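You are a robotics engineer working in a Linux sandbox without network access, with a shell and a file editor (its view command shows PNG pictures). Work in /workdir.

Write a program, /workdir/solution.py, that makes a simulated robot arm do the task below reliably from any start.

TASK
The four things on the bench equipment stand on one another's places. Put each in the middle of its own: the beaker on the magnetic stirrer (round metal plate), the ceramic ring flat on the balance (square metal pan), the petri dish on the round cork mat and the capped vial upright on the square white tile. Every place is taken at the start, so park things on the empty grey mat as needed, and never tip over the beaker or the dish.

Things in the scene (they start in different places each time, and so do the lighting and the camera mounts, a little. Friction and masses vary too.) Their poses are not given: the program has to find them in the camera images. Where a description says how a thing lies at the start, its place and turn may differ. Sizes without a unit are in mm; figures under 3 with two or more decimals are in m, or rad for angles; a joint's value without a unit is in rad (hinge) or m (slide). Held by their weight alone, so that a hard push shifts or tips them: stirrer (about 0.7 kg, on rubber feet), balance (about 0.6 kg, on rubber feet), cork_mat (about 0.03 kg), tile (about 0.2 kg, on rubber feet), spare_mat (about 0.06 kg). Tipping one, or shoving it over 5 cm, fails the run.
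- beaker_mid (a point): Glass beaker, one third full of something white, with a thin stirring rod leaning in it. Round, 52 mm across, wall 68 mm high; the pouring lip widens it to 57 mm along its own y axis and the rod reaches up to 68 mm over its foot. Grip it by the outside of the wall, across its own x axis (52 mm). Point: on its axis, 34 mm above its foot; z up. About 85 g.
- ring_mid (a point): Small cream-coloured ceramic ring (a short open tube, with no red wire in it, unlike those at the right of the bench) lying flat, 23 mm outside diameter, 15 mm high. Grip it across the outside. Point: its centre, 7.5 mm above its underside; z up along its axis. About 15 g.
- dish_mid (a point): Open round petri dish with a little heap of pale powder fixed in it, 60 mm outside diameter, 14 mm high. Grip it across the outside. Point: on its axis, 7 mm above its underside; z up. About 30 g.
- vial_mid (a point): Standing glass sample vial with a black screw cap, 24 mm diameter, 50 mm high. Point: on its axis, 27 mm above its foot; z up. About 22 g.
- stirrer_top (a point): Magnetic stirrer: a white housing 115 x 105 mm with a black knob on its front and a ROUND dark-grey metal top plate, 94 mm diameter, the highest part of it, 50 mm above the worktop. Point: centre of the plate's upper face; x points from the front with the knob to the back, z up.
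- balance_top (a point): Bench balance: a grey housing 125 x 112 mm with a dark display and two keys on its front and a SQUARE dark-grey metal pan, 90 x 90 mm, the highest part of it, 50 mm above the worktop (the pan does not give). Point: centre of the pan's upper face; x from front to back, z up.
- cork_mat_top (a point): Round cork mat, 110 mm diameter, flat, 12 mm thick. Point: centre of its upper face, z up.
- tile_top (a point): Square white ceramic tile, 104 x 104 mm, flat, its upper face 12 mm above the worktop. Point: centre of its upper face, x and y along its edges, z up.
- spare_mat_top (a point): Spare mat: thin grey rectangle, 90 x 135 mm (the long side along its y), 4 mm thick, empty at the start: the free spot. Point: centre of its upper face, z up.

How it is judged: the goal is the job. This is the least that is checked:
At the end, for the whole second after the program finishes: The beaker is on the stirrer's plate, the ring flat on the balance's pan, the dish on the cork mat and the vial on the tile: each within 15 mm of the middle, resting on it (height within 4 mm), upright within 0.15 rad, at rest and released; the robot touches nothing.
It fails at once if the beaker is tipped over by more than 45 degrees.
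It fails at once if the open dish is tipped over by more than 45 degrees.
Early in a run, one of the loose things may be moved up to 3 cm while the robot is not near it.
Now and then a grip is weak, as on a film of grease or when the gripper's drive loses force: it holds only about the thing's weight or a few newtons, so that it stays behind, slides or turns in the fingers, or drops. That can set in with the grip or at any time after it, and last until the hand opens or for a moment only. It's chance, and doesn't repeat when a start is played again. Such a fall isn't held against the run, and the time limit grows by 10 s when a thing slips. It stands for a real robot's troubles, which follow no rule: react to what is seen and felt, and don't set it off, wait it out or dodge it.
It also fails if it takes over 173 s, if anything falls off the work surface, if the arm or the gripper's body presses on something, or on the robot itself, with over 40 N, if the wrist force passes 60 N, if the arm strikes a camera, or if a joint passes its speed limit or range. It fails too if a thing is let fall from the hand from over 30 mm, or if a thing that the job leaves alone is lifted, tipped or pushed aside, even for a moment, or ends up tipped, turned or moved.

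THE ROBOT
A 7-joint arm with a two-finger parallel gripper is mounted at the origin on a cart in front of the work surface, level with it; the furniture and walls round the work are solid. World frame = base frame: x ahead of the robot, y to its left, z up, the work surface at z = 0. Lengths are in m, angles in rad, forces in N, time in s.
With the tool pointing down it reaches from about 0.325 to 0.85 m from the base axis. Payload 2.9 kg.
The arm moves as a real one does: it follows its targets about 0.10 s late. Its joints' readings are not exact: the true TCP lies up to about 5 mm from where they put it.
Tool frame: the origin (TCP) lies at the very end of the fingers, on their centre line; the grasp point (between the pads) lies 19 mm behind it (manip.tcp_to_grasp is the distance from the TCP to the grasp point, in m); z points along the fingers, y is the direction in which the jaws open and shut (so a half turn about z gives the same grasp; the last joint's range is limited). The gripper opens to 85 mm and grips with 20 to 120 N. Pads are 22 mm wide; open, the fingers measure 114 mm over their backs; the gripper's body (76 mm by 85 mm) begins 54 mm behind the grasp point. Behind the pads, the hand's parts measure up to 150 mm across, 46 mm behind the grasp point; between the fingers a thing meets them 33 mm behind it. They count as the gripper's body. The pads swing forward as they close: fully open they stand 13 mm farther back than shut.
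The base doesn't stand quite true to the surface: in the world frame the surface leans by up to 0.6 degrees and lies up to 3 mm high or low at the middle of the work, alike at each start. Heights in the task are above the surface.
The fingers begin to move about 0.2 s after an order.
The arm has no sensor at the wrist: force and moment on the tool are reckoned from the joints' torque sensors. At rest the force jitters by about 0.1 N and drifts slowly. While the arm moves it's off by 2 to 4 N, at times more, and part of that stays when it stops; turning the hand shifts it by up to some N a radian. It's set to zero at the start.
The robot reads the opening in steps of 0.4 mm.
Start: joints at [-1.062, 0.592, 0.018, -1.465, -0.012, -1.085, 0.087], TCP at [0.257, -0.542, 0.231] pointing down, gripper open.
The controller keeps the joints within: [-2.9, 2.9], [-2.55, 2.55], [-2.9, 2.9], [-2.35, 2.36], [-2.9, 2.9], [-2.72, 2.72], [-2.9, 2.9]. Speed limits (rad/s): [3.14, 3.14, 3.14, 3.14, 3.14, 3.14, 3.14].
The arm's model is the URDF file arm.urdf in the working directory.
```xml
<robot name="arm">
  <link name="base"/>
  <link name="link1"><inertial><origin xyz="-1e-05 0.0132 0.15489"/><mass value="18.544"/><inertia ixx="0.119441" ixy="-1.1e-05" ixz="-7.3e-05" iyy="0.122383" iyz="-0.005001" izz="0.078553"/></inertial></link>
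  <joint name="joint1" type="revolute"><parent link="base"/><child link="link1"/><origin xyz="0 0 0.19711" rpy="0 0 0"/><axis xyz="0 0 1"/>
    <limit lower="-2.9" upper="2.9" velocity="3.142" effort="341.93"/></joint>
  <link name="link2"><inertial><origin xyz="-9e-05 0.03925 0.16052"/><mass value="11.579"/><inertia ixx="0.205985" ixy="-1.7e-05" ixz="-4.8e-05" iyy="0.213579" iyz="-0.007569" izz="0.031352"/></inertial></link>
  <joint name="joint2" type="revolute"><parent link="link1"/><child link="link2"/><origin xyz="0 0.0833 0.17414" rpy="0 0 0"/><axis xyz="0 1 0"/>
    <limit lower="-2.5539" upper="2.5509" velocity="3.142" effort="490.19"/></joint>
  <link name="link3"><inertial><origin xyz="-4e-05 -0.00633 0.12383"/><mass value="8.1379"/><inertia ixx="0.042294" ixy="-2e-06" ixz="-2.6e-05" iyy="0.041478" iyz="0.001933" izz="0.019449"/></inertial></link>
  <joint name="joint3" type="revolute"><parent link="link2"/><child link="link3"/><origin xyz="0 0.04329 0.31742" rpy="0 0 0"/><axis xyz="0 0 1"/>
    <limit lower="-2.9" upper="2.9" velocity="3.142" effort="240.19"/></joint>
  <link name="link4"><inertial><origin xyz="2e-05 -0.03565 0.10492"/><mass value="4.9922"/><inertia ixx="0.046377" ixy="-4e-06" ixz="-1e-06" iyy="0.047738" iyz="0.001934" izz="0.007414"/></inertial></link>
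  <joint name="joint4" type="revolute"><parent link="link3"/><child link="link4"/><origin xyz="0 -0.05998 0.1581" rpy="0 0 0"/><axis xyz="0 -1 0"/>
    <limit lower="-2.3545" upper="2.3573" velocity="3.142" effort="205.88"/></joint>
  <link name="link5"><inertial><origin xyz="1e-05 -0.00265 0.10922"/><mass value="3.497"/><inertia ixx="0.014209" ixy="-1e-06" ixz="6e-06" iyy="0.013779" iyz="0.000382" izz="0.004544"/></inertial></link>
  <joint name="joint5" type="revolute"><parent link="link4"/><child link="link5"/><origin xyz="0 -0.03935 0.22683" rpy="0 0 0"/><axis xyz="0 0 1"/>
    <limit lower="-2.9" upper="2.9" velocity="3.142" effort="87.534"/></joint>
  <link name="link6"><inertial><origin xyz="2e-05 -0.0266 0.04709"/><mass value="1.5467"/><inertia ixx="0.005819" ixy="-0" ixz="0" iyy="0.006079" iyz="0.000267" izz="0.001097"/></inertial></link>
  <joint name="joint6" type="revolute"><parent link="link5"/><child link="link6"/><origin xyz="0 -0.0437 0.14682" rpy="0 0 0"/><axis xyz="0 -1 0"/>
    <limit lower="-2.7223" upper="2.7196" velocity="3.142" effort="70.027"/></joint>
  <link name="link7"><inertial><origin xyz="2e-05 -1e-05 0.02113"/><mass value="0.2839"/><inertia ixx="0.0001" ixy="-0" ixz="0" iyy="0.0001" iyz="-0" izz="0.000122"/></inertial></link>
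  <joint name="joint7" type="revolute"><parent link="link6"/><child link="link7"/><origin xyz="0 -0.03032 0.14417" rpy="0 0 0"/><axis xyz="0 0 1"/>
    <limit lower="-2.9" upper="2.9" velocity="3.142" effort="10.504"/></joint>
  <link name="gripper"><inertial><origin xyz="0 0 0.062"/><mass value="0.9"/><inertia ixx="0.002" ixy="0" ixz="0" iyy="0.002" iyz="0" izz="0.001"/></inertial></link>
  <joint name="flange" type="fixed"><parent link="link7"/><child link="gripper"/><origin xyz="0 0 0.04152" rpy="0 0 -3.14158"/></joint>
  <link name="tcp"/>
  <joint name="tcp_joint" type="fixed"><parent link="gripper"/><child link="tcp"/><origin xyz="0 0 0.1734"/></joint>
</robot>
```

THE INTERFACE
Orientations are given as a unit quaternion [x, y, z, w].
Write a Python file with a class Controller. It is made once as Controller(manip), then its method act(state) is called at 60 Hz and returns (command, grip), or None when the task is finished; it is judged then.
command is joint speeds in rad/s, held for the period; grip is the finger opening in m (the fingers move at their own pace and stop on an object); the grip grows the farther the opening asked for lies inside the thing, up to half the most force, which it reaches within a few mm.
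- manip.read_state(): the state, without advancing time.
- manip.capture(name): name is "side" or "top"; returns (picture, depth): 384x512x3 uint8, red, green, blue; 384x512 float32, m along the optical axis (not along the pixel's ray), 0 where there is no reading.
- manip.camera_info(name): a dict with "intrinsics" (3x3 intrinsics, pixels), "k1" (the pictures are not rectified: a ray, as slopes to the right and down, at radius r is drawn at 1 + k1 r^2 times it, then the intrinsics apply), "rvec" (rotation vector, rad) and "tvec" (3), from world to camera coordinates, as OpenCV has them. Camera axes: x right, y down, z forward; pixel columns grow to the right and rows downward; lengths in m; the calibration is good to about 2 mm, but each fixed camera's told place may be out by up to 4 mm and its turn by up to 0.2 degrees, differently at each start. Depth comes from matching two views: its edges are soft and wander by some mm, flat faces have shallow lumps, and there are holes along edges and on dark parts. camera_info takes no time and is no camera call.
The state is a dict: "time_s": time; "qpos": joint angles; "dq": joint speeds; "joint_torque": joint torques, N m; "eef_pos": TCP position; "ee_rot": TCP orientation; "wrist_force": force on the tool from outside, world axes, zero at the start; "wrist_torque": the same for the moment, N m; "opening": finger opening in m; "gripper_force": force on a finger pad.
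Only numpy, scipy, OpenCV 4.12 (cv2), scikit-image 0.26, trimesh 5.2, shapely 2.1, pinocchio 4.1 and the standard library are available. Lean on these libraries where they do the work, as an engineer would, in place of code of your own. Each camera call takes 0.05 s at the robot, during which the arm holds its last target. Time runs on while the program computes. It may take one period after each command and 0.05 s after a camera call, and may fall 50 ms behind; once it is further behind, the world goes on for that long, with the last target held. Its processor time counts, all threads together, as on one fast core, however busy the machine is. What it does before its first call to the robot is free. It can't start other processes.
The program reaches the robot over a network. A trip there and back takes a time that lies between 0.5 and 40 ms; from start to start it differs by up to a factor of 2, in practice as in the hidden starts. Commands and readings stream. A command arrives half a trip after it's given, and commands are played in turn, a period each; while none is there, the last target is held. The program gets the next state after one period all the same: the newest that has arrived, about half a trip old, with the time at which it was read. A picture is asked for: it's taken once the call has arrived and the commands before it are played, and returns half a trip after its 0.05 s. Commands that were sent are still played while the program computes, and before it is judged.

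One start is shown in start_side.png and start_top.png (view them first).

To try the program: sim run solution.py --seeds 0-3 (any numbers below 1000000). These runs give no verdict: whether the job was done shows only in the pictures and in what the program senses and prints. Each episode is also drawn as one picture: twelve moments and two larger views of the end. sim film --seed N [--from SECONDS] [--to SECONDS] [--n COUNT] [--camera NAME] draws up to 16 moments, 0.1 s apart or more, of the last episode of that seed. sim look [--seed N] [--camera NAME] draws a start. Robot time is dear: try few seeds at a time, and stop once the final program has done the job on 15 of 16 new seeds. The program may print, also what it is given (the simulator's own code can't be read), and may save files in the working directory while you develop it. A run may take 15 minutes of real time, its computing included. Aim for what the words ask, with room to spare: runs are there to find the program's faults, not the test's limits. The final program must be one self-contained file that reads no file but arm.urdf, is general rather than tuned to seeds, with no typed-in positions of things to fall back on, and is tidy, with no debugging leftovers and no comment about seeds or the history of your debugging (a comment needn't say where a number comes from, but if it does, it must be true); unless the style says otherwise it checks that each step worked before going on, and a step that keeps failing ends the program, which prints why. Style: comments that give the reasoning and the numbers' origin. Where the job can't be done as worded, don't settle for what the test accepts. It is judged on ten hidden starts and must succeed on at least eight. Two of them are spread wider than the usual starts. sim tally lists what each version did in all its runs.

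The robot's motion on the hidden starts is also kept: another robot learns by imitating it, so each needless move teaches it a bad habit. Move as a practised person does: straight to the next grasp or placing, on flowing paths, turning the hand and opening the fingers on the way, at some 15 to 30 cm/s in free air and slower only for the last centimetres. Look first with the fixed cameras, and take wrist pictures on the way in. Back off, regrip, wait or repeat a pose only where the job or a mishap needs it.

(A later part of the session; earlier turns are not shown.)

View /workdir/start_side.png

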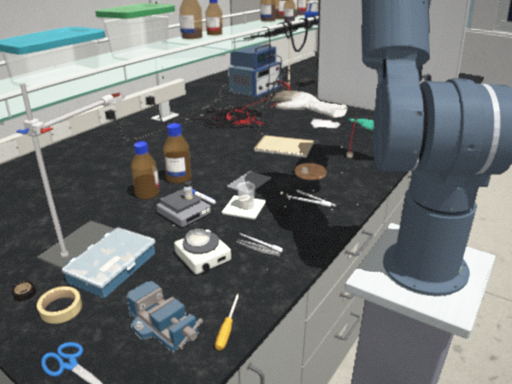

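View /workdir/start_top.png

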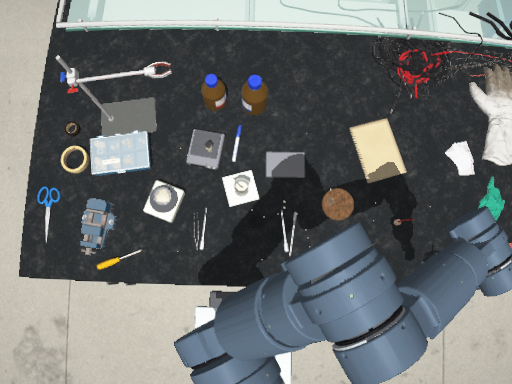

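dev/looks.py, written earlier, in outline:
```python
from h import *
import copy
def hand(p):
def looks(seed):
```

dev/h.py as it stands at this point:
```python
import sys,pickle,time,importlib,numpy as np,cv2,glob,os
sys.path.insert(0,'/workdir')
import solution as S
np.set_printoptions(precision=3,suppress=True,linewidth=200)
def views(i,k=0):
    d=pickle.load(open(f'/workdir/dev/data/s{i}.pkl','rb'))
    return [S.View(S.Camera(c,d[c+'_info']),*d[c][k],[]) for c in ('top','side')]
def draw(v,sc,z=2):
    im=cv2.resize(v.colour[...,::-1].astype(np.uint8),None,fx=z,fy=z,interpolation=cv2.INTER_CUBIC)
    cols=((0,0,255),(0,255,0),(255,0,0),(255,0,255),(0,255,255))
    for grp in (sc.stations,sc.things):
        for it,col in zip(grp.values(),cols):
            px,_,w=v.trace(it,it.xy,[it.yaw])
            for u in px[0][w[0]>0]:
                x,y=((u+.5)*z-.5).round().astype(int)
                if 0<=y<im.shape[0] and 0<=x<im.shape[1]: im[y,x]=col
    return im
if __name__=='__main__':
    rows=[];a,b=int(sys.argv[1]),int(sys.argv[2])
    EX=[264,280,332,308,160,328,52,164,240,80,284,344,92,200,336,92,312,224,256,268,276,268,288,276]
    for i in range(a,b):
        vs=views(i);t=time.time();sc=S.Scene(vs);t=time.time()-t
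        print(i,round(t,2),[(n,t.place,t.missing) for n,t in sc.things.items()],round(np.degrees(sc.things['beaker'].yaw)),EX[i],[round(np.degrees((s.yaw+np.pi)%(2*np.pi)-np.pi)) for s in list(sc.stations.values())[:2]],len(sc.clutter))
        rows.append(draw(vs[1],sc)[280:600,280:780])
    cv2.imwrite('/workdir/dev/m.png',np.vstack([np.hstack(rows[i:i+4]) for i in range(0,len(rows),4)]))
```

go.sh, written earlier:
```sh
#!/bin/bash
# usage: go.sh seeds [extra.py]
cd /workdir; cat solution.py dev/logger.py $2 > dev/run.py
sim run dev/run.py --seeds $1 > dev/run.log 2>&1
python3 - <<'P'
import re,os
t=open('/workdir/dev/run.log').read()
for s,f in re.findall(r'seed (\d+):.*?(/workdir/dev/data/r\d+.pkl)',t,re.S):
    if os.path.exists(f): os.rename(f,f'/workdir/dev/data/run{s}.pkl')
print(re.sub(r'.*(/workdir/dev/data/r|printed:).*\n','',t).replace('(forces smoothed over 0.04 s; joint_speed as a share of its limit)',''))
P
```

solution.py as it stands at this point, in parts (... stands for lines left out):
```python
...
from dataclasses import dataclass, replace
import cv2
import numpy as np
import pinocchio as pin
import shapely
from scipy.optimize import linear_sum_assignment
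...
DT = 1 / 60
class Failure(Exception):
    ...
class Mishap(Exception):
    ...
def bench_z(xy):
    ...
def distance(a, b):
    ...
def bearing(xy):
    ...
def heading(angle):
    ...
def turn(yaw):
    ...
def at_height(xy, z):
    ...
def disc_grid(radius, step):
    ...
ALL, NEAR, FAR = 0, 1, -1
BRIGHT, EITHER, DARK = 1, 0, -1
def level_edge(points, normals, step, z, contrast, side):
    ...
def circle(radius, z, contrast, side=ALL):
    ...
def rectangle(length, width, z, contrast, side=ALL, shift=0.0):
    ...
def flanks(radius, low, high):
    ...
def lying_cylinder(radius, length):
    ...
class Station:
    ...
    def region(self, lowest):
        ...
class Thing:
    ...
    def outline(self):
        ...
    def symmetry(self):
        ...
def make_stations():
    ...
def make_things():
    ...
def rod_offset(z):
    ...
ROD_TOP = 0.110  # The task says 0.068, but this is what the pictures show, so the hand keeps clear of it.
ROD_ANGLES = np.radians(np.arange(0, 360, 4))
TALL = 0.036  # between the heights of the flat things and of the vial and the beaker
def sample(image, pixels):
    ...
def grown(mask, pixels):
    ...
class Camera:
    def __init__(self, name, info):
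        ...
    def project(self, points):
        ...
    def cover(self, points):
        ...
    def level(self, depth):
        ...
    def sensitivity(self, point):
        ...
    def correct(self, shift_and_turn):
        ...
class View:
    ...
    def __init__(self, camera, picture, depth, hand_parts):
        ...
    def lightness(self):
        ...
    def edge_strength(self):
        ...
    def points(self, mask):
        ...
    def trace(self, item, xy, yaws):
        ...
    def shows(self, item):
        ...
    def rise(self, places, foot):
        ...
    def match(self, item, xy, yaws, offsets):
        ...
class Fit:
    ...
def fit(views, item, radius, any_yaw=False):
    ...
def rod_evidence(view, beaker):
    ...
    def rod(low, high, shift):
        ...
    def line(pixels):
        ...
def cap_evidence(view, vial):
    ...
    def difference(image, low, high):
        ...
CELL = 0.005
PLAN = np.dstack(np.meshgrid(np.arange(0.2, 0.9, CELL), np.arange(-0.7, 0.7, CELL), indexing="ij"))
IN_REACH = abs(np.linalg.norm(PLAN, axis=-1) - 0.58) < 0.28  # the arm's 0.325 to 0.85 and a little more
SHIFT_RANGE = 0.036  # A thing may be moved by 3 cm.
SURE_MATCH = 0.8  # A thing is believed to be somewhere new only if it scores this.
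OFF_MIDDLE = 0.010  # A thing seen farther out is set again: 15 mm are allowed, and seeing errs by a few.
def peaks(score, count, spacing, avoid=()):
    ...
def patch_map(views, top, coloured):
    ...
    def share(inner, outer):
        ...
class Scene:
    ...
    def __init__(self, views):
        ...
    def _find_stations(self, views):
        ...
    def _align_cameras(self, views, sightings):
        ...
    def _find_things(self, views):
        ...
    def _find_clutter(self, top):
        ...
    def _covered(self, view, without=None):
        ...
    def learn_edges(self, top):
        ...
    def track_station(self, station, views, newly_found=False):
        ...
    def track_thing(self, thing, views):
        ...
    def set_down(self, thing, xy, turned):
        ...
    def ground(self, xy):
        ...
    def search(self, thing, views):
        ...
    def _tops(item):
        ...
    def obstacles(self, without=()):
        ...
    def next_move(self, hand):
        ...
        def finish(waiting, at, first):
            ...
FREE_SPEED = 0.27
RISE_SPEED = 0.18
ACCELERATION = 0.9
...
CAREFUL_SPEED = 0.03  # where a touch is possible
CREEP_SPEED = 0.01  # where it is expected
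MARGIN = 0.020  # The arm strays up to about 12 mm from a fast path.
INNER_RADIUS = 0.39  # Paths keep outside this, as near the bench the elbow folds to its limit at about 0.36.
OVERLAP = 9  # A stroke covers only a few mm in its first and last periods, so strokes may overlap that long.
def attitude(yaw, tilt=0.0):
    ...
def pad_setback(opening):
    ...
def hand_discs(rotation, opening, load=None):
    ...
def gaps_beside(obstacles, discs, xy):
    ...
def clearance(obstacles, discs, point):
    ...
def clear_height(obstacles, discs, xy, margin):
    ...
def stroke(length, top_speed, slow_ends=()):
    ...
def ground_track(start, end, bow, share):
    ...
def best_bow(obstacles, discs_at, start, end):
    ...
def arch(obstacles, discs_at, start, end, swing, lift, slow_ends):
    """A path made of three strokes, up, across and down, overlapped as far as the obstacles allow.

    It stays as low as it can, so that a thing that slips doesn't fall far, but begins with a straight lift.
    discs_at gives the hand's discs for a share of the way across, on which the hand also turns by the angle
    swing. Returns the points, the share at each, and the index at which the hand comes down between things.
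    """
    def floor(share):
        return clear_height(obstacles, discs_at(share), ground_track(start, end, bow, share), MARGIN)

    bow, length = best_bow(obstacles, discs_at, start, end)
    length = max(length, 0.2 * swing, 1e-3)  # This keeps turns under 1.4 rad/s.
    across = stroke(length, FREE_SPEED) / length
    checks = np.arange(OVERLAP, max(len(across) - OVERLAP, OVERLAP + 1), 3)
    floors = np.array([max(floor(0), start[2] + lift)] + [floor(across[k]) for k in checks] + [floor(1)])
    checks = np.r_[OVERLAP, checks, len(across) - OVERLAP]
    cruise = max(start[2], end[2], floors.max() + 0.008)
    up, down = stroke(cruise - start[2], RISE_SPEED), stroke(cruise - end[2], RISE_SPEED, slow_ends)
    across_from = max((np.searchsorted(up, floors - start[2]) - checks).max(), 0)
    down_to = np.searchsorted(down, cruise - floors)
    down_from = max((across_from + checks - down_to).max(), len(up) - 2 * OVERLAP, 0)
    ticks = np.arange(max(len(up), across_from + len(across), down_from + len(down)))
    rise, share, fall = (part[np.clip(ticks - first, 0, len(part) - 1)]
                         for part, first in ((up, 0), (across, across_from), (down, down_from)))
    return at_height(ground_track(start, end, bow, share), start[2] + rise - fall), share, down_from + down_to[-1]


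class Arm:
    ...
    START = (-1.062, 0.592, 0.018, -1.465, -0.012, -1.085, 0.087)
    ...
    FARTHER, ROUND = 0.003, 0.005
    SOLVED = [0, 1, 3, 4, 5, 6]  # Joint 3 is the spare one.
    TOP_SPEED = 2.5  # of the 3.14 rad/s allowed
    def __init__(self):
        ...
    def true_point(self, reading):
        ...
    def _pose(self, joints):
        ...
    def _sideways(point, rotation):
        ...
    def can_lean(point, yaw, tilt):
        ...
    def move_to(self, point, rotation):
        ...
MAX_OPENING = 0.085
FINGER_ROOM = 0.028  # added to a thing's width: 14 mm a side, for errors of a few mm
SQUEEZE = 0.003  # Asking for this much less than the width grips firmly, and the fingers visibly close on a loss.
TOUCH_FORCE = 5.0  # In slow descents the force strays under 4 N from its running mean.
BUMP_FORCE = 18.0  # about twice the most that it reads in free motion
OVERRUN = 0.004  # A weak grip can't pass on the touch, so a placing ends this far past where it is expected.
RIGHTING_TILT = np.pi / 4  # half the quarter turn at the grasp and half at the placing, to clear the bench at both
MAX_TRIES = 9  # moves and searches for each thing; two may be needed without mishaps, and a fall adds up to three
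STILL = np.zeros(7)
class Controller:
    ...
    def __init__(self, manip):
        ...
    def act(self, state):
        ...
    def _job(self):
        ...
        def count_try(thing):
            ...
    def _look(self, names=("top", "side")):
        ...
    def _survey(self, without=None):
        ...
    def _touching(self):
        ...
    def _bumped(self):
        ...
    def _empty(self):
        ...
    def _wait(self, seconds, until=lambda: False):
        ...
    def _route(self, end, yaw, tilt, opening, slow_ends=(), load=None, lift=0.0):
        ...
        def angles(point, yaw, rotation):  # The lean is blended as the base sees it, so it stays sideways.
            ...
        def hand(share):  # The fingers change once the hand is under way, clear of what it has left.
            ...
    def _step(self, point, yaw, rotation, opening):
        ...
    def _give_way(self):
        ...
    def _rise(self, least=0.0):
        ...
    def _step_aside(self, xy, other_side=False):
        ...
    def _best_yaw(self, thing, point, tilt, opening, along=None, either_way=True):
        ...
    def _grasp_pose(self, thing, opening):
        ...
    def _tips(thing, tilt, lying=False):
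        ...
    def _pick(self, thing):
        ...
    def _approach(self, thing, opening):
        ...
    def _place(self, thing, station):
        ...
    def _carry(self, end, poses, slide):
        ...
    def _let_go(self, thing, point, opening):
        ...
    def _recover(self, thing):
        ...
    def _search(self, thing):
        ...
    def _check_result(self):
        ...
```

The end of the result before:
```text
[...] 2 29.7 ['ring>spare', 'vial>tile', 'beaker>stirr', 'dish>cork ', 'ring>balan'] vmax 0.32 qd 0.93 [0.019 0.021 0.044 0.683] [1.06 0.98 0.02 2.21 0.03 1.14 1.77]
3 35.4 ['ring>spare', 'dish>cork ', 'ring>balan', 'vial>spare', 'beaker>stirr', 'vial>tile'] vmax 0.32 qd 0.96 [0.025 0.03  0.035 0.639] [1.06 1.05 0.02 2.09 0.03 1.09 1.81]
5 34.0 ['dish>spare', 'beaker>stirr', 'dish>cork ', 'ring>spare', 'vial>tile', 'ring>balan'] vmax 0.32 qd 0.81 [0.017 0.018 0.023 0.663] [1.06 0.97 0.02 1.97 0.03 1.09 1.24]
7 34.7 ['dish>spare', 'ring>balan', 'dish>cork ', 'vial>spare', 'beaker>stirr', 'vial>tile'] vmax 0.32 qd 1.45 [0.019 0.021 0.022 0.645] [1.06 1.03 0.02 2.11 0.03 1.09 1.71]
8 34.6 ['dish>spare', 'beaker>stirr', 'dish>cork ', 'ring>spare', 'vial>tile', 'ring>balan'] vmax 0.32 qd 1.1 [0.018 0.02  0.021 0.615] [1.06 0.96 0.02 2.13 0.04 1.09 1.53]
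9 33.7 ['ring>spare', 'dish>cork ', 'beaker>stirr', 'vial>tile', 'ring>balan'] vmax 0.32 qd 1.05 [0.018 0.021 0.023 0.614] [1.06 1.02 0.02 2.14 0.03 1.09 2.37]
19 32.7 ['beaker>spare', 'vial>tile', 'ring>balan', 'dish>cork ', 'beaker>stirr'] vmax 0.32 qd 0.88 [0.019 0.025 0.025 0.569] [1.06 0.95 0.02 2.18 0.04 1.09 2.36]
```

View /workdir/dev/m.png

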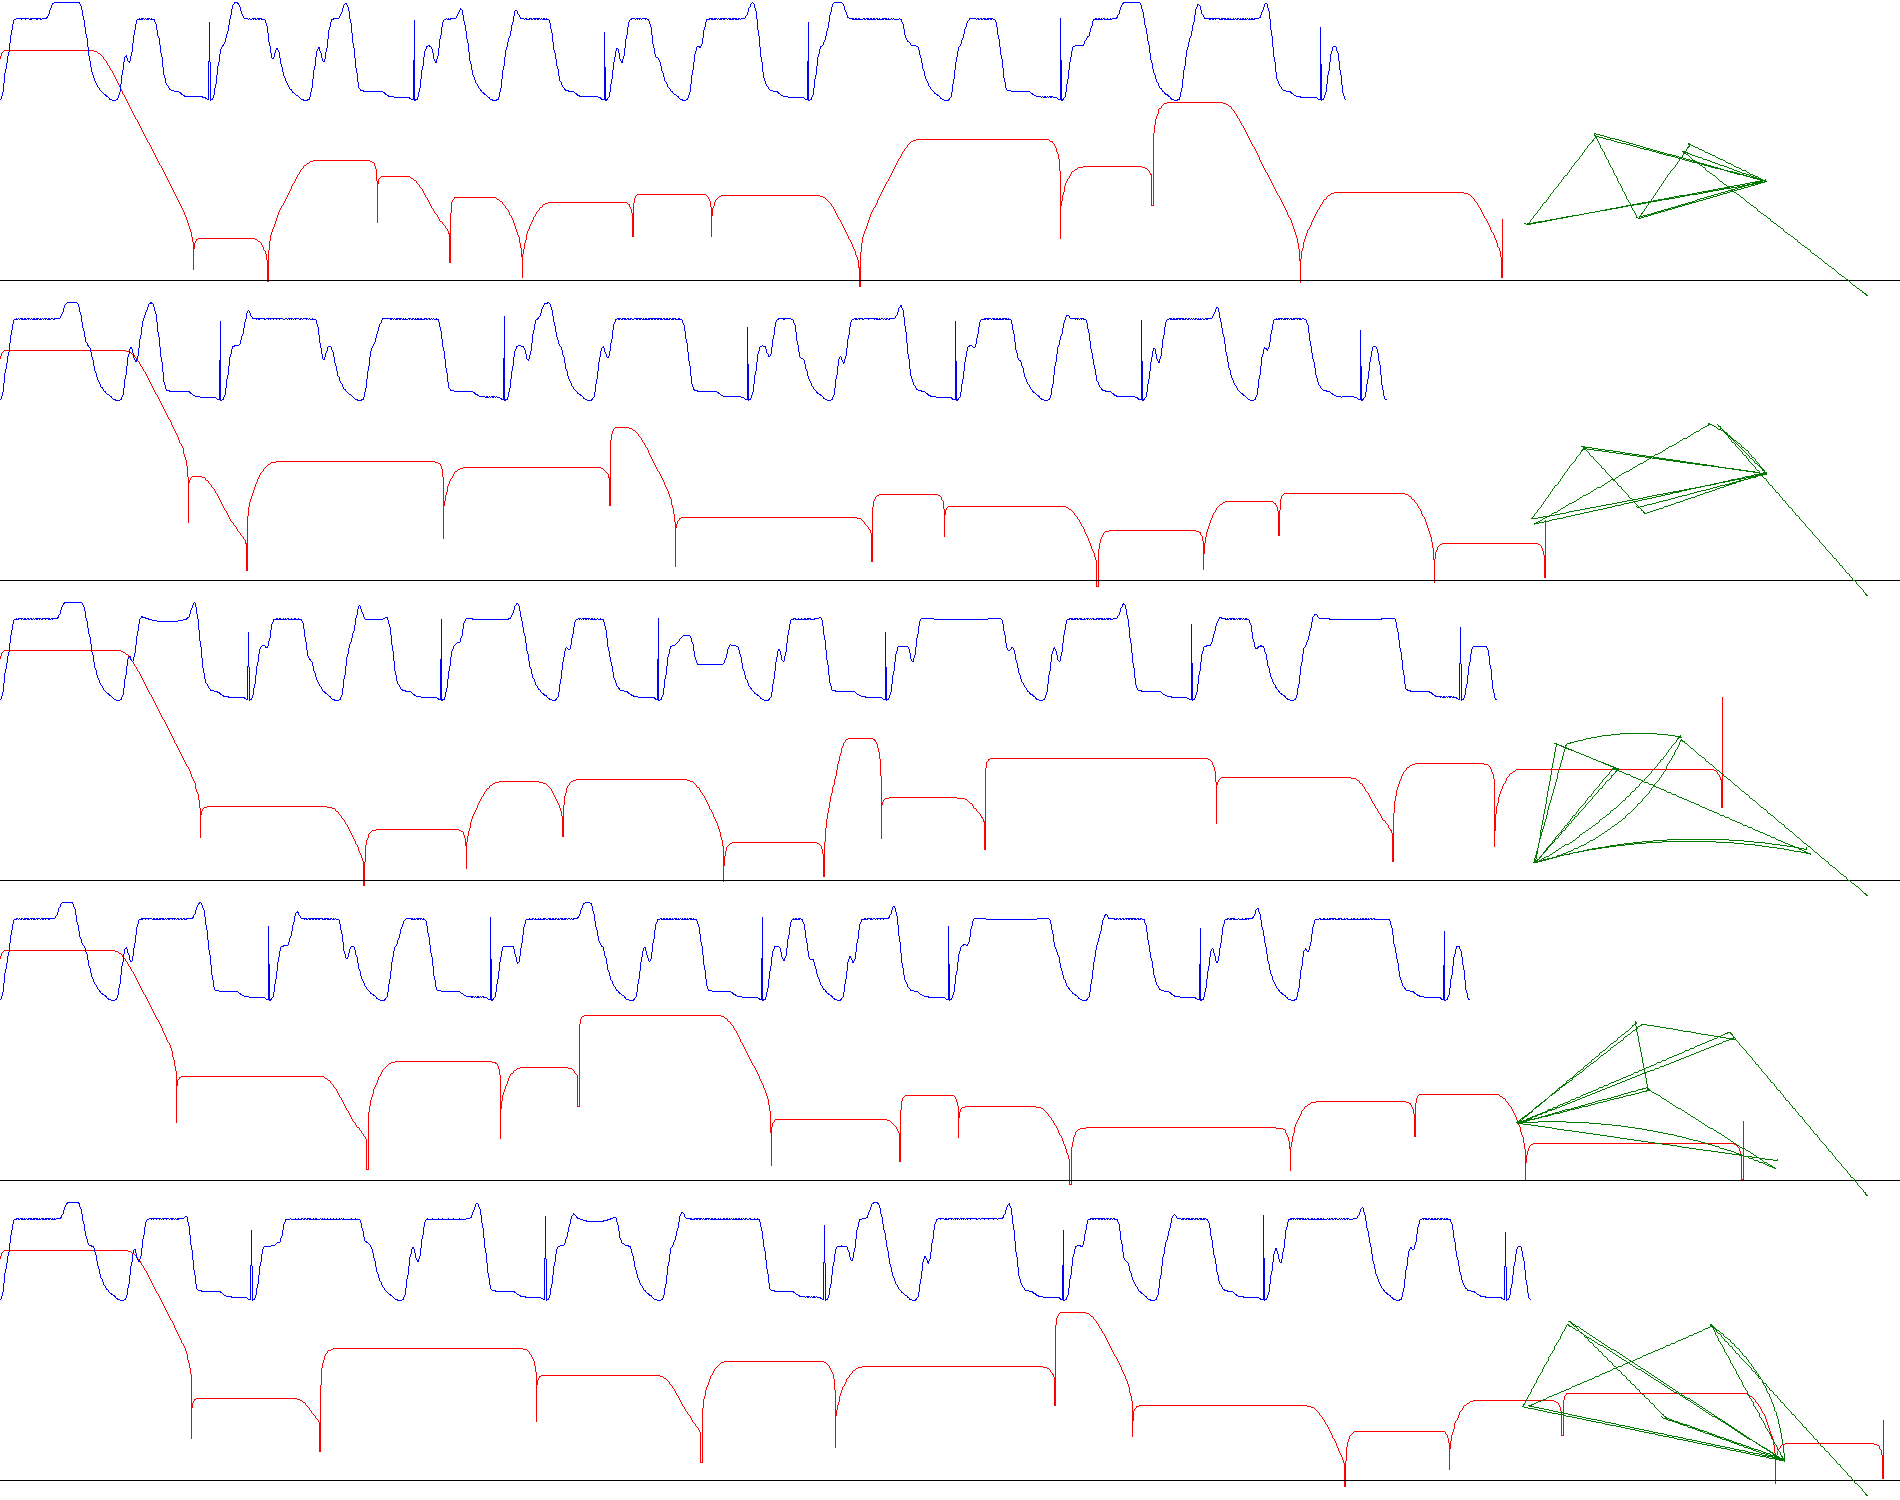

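```bash
cd /workdir && python3 - <<'E'
s=open('solution.py').read()
a="floors = np.array([max(floor(0), start[2] + lift)] + [floor(across[k]) for k in checks] + [floor(1)])\n"
assert a in s
s=s.replace(a,"floors = np.array([floor(share) for share in (0, *across[checks], 1)])\n    if lift:\n        floors[0] = max(floors[0], start[2] + lift)\n")
open('solution.py','w').write(s)
E
cat > dev/x_inj.py <<'E'
# ---- fault injection: PLAN_ maps a thing to a list of faults, one per carry ('stay' or a share of the way)
SAVE=1
_L=Controller
class Controller(_L):
    _f=None;_shift=False
    def _pick(s,thing):
        if not s._shift and SHIFT:
            s._shift=True;thing.xy=thing.xy+.028*heading(float(thing.xy[0]*1e5));print('shifted belief of',thing.name)
        yield from super()._pick(thing)
    def _place(s,thing,st):
        q=FAULTS.get(thing.name) or [None];f=q.pop(0)
        s._f=f and dict(kind=f,t=thing,p=s.arm.point.copy(),st=st,open=False)
        print(f'  [{s.state["time_s"]:.1f}] carry',thing.name,'lying' if thing.lying else '',st.name,f or '',f'tilt {s.grasp_tilt:.1f} op {s.state["opening"]*1e3:.1f}')
        yield from super()._place(thing,st)
    def act(s,st):
        r=super().act(st);f=s._f
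        if r is None or not f: return r
        t=f['t']
        if f['kind']=='stay':
            if st['eef_pos'][2]-f['p'][2]>t.height-t.tips-.022*0-(.008 if t.name=='vial' else 0): s._f=None
            return r[0],t.width+.001
        if distance(s.arm.point,f['p'])>f['kind']*distance(f['st'].xy,f['p']):
            f['n']=f.get('n',0)+1
            if f['n']==1: print('  drop at',s.arm.point.round(3))
            if f['n']>14: s._f=None
            return r[0],t.width+.003
        return r
E
(echo "SHIFT=True;FAULTS=dict(beaker=['stay'],vial=['stay',.3],ring=[.35],dish=[.35])"; cat dev/x_inj.py) > dev/x1.py; dev/go.sh 26-27 dev/x1.py
```

```text
seed 26: ran (52.02 s, 2.27 s of it while the program computed)
  peaks : {'wrist_N': 24.15, 'joint_speed': 0.36}
    shifted belief of vial
      [3.2] vial on stirrer seen shifted [  6.5 -22.9] 1.6681628227233887
      [4.8] carry vial  spare mat stay tilt 0.0 op 22.6
    At 5.6 s the vial slipped from the fingers.
      [8.6] search vial True [ 0.655 -0.144] stirrer  0
      [13.6] carry vial  spare mat 0.3 tilt 0.0 op 22.6
      drop at [ 0.619 -0.192  0.108]
    At 14.9 s the vial slipped from the fingers.
      [15.5] vial on spare mat seen shifted [ 17.3 -21.3] 0.8229165077209473
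      [17.9] vial missing
      [18.2] carry beaker  stirrer stay tilt 0.0 op 50.5
    At 19.0 s the beaker slipped from the fingers.
      [21.9] vial missing
      [21.9] search beaker True [ 0.497 -0.032] tile  256
      [25.2] search vial True [ 0.654 -0.379] None lying 206
      [28.8] carry beaker  stirrer  tilt 0.0 op 50.9
    At 35.2 s the hand bumped into something on its way to the vial.
      [38.5] search vial True [ 0.654 -0.379] None lying 567
    At 42.5 s the hand bumped into something on its way to the vial.
      [45.9] search vial True [ 0.654 -0.379] None lying 927
    At 49.9 s the hand bumped into something on its way to the vial.
    Giving up: the vial is still not in place after 9 tries.
seed 27: ran (62.89 s, 2.88 s of it while the program computed)
  peaks : {'wrist_N': 21.92, 'joint_speed': 0.47}
    shifted belief of beaker
      [2.0] beaker on cork mat seen shifted [-0.8 27.9] 1.3563616275787354
      [5.2] carry beaker  spare mat stay tilt 0.0 op 51.3
    At 5.9 s the beaker slipped from the fingers.
      [8.5] search beaker True [ 0.483 -0.37 ] cork mat  40
      [11.0] carry ring  spare mat 0.35 tilt 0.0 op 21.1
      drop at [0.555 0.183 0.044]
    At 12.4 s the ring slipped from the fingers.
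      [15.3] search ring True [0.501 0.201] None  0
      [18.0] carry vial  tile stay tilt 0.0 op 23.0
    At 18.8 s the vial slipped from the fingers.
      [22.0] search vial True [ 0.666 -0.104] balance  0
      [26.9] carry vial  tile 0.3 tilt 0.0 op 23.0
      drop at [ 0.673 -0.044  0.108]
    At 28.1 s the vial slipped from the fingers.
      [28.7] vial missing
      [31.6] search vial True [ 0.746 -0.027] None lying 291
      [36.1] carry ring  balance  tilt 0.0 op 20.7
    At 42.9 s the hand bumped into something on its way to the vial.
      [47.1] search vial True [ 0.753 -0.025] None lying 642
    At 51.6 s the hand bumped into something on its way to the vial.
      [55.8] search vial True [ 0.753 -0.025] None lying 1003
    At 60.3 s the hand bumped into something on its way to the vial.
    Giving up: the vial is still not in place after 9 tries.
seed 26 drawn, picture: /workdir/pics/film_46_26.png
seed 27 drawn, picture: /workdir/pics/film_46_27.png
2 run
```

```bash
cd /workdir; python3 dev/pl.py 26 31 43; sim film --seed 26 --from 34.4 --to 35.6 --n 4
```

View /workdir/dev/m.png

View /workdir/pics/film_46_26.png

```text
picture: /workdir/pics/part_0_26.png
```

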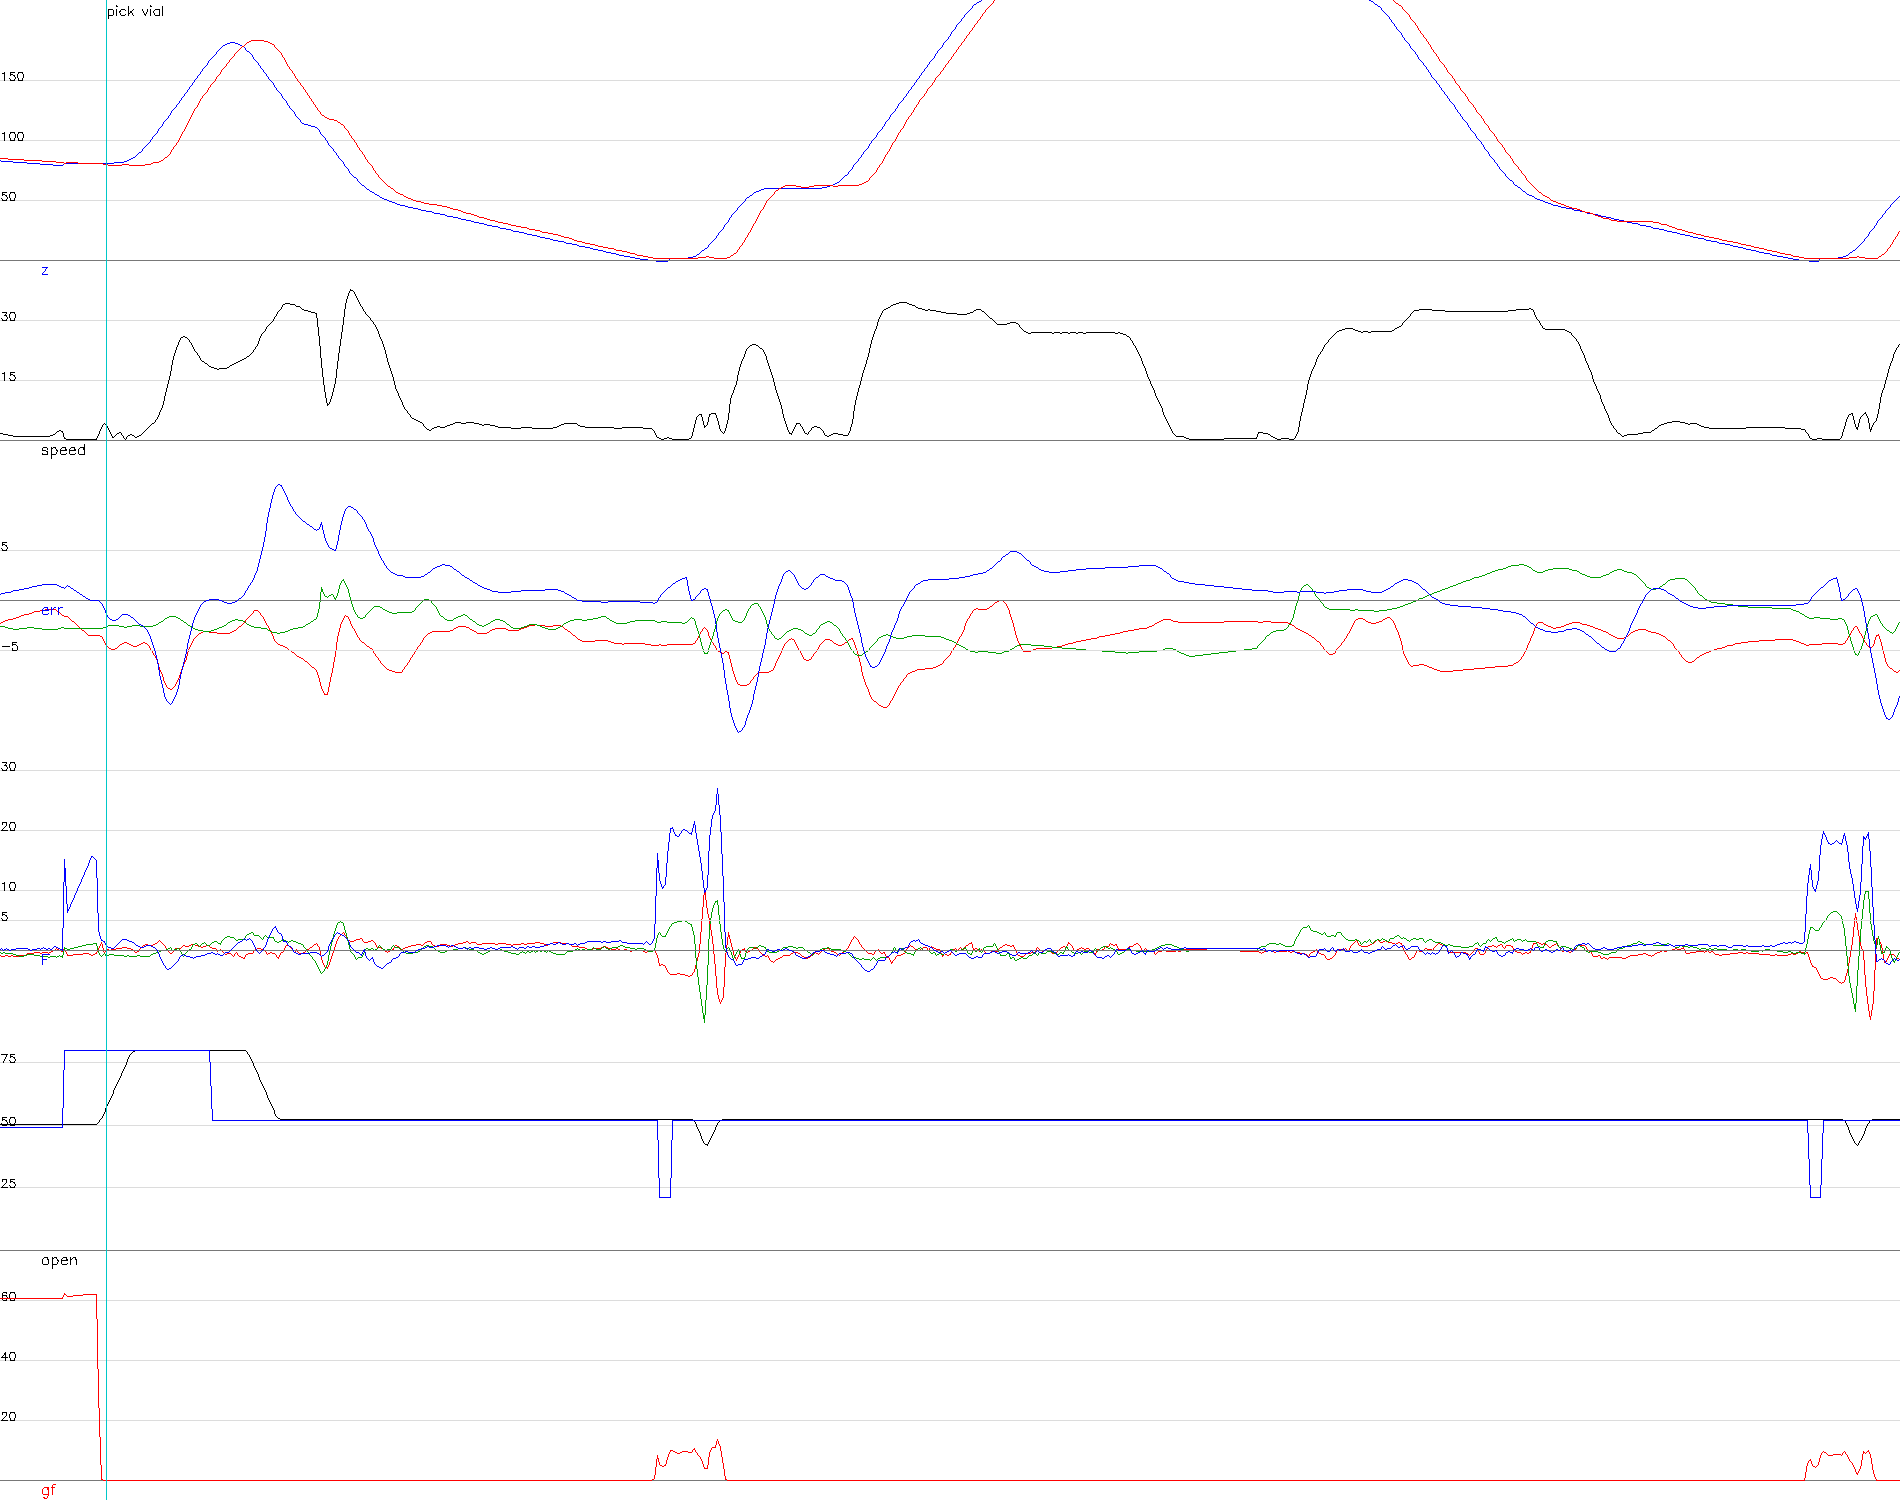

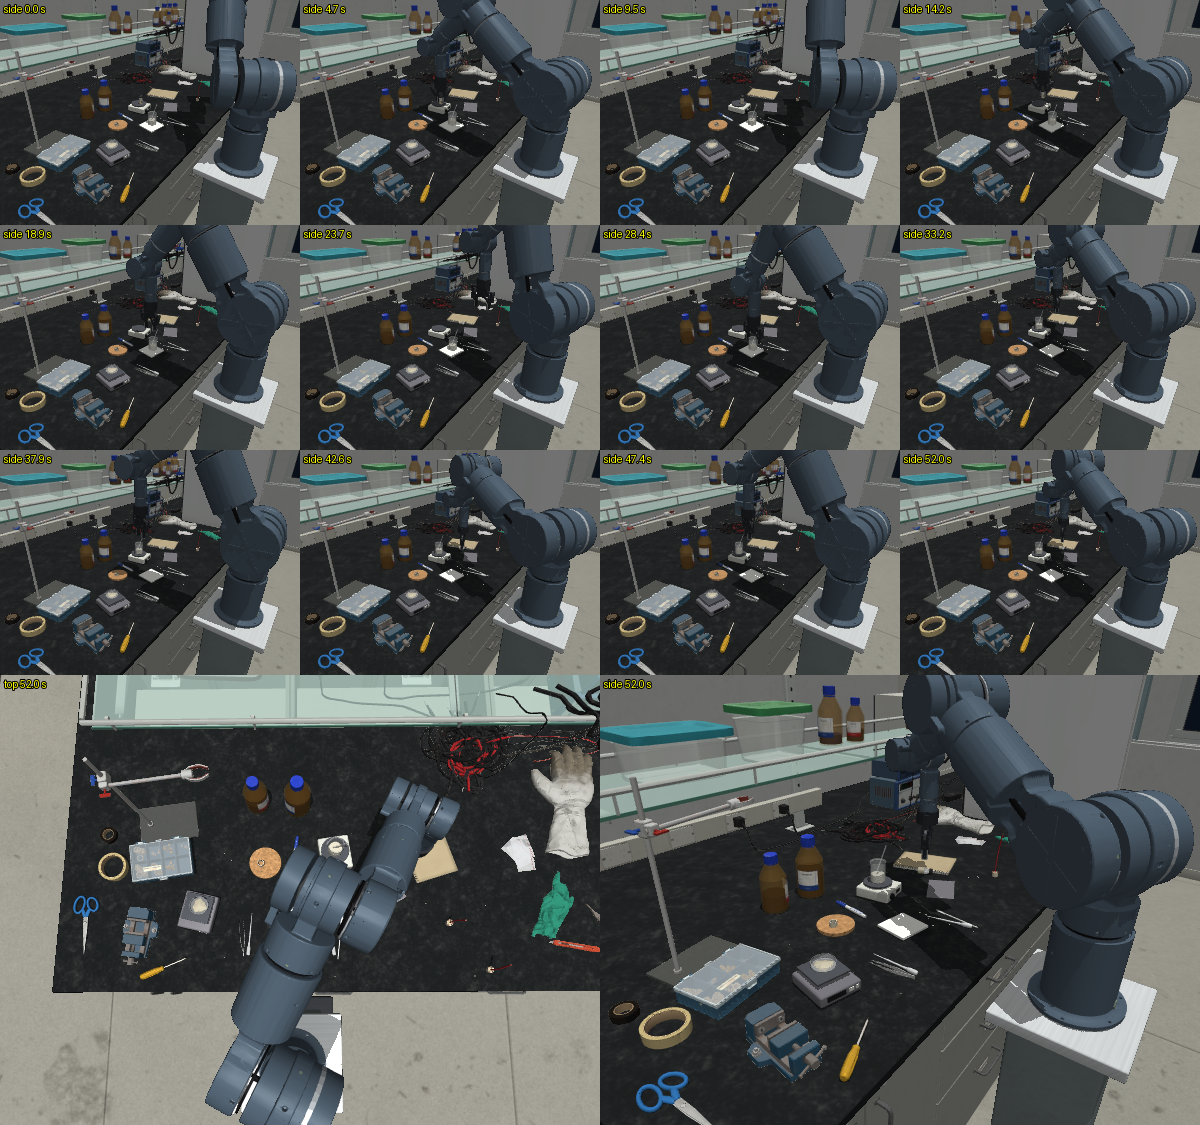

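```bash
cd /workdir/dev; cat > l2.py <<'E'
from looks import *
r=[]
for seed,name,ts in ((26,'vial',(6.2,15.5,25.2)),(26,'beaker',(19.6,)),(27,'beaker',(6.5,)),(27,'vial',(19.4,28.7,47.1))):
    for sc,p,vs,d in looks(seed):
        if len(vs)==2 and any(abs(p['t']-t)<.45 for t in ts):
            xy,foot,_,yaw=p['things'][name];t=S.replace(sc.things[name],xy=xy,foot=foot)
            if p['t'] >25 and p['t']<26: xy=np.array([.654,-.379])
            print(seed,name,p['t'],xy,foot,p['point'],[(v.shows(t),S.fit([v],t,.03)) for v in vs])
            r.append(np.vstack([crop(v,xy,foot+.03,30,4) for v in vs]))
cv2.imwrite('m2.png',np.hstack(r))
E
python3 l2.py
```

View /workdir/dev/m2.png

```text
26 vial 15.475 [ 0.558 -0.278] 0.004 [ 0.543 -0.294  0.089] [(np.False_, Fit(xy=array([ 0.55 , -0.314]), yaw=0.0, score=0.0)), (np.True_, Fit(xy=array([ 0.575, -0.299]), yaw=0.0, score=0.8229165077209473))]
26 vial 25.2 [ 0.654 -0.379] 0.004 [0.537 0.12  0.22 ] [(np.True_, Fit(xy=array([ 0.579, -0.276]), yaw=0.0, score=0.02062315307557583)), (np.True_, Fit(xy=array([ 0.562, -0.278]), yaw=0.0, score=0.027954740449786186))]
27 vial 28.7333 [0.681 0.064] 0.012 [0.686 0.084 0.099] [(np.False_, Fit(xy=array([0.666, 0.076]), yaw=0.0, score=0.02487887442111969)), (np.True_, Fit(xy=array([0.663, 0.032]), yaw=0.0, score=0.029850685968995094))]
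27 vial 47.075 [ 0.745 -0.027] 0.0 [ 0.348 -0.426  0.22 ] [(np.True_, Fit(xy=array([ 0.74, -0.02]), yaw=0.0, score=0.1190050020813942)), (np.True_, Fit(xy=array([0.737, 0.007]), yaw=0.0, score=0.8364686965942383))]
```

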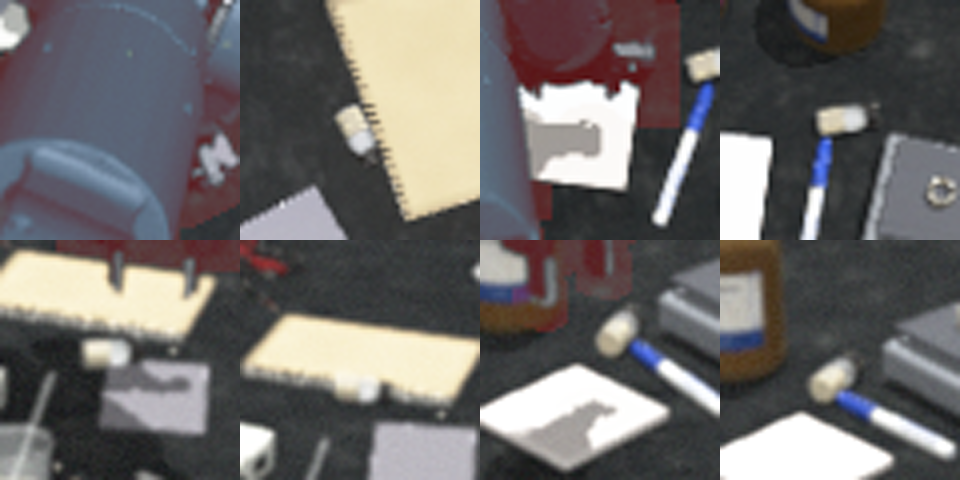

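```bash
cd /workdir/dev; cat > l3.py <<'E'
from h import *
r=[]
for i in (0,3,6,9,11,17,19,22):
    vs=views(i);sc=S.Scene(vs);c=[]
    for v in vs:
        x,y=v.camera.project(np.array([.42,-.5,.04])).round().astype(int);im=v.colour[...,::-1].astype(np.uint8).copy()
        im=(np.sqrt(im/255)*255).astype(np.uint8);im2=im.copy()
        m=(v.colour[...,0]>1.5*v.colour[...,1]+5)&~v.robot;im2[m]=(0,255,0)
        if v.from_above:
            p=v.points(m&(v.depth>0));p=p[(p[:,1]<-.42)&(p[:,0]<.55)&(p[:,1]>-.58)];print(i,len(p),p[:,:2].mean(0) if len(p) else '',p[:,1].max(initial=-1),p[:,2].max(initial=0))
        c+=[cv2.resize(a[y-38:y+38,x-38:x+38],None,fx=3,fy=3) for a in (im,im2)]
    r.append(np.vstack(c))
cv2.imwrite('m2.png',np.hstack(r))
E
python3 l3.py
```

View /workdir/dev/m2.png

```text
0 12 [ 0.448 -0.54 ] -0.5249705191072599 0.02573716640472412
3 1 [ 0.446 -0.531] -0.5309674516707032 0.01152956485748291
6 4 [ 0.449 -0.533] -0.5305827887437782 0.028058290481567383
9 4 [ 0.451 -0.531] -0.5245313575516561 0.019974350929260254
11 13 [ 0.448 -0.548] -0.5238641705053854 0.050934672355651855
17 14 [ 0.443 -0.549] -0.5316215678604654 0.05994081497192383
19 5 [ 0.449 -0.536] -0.525888673238361 0.06333935260772705
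22 8 [ 0.445 -0.54 ] -0.5294241524343225 0.021974682807922363
```

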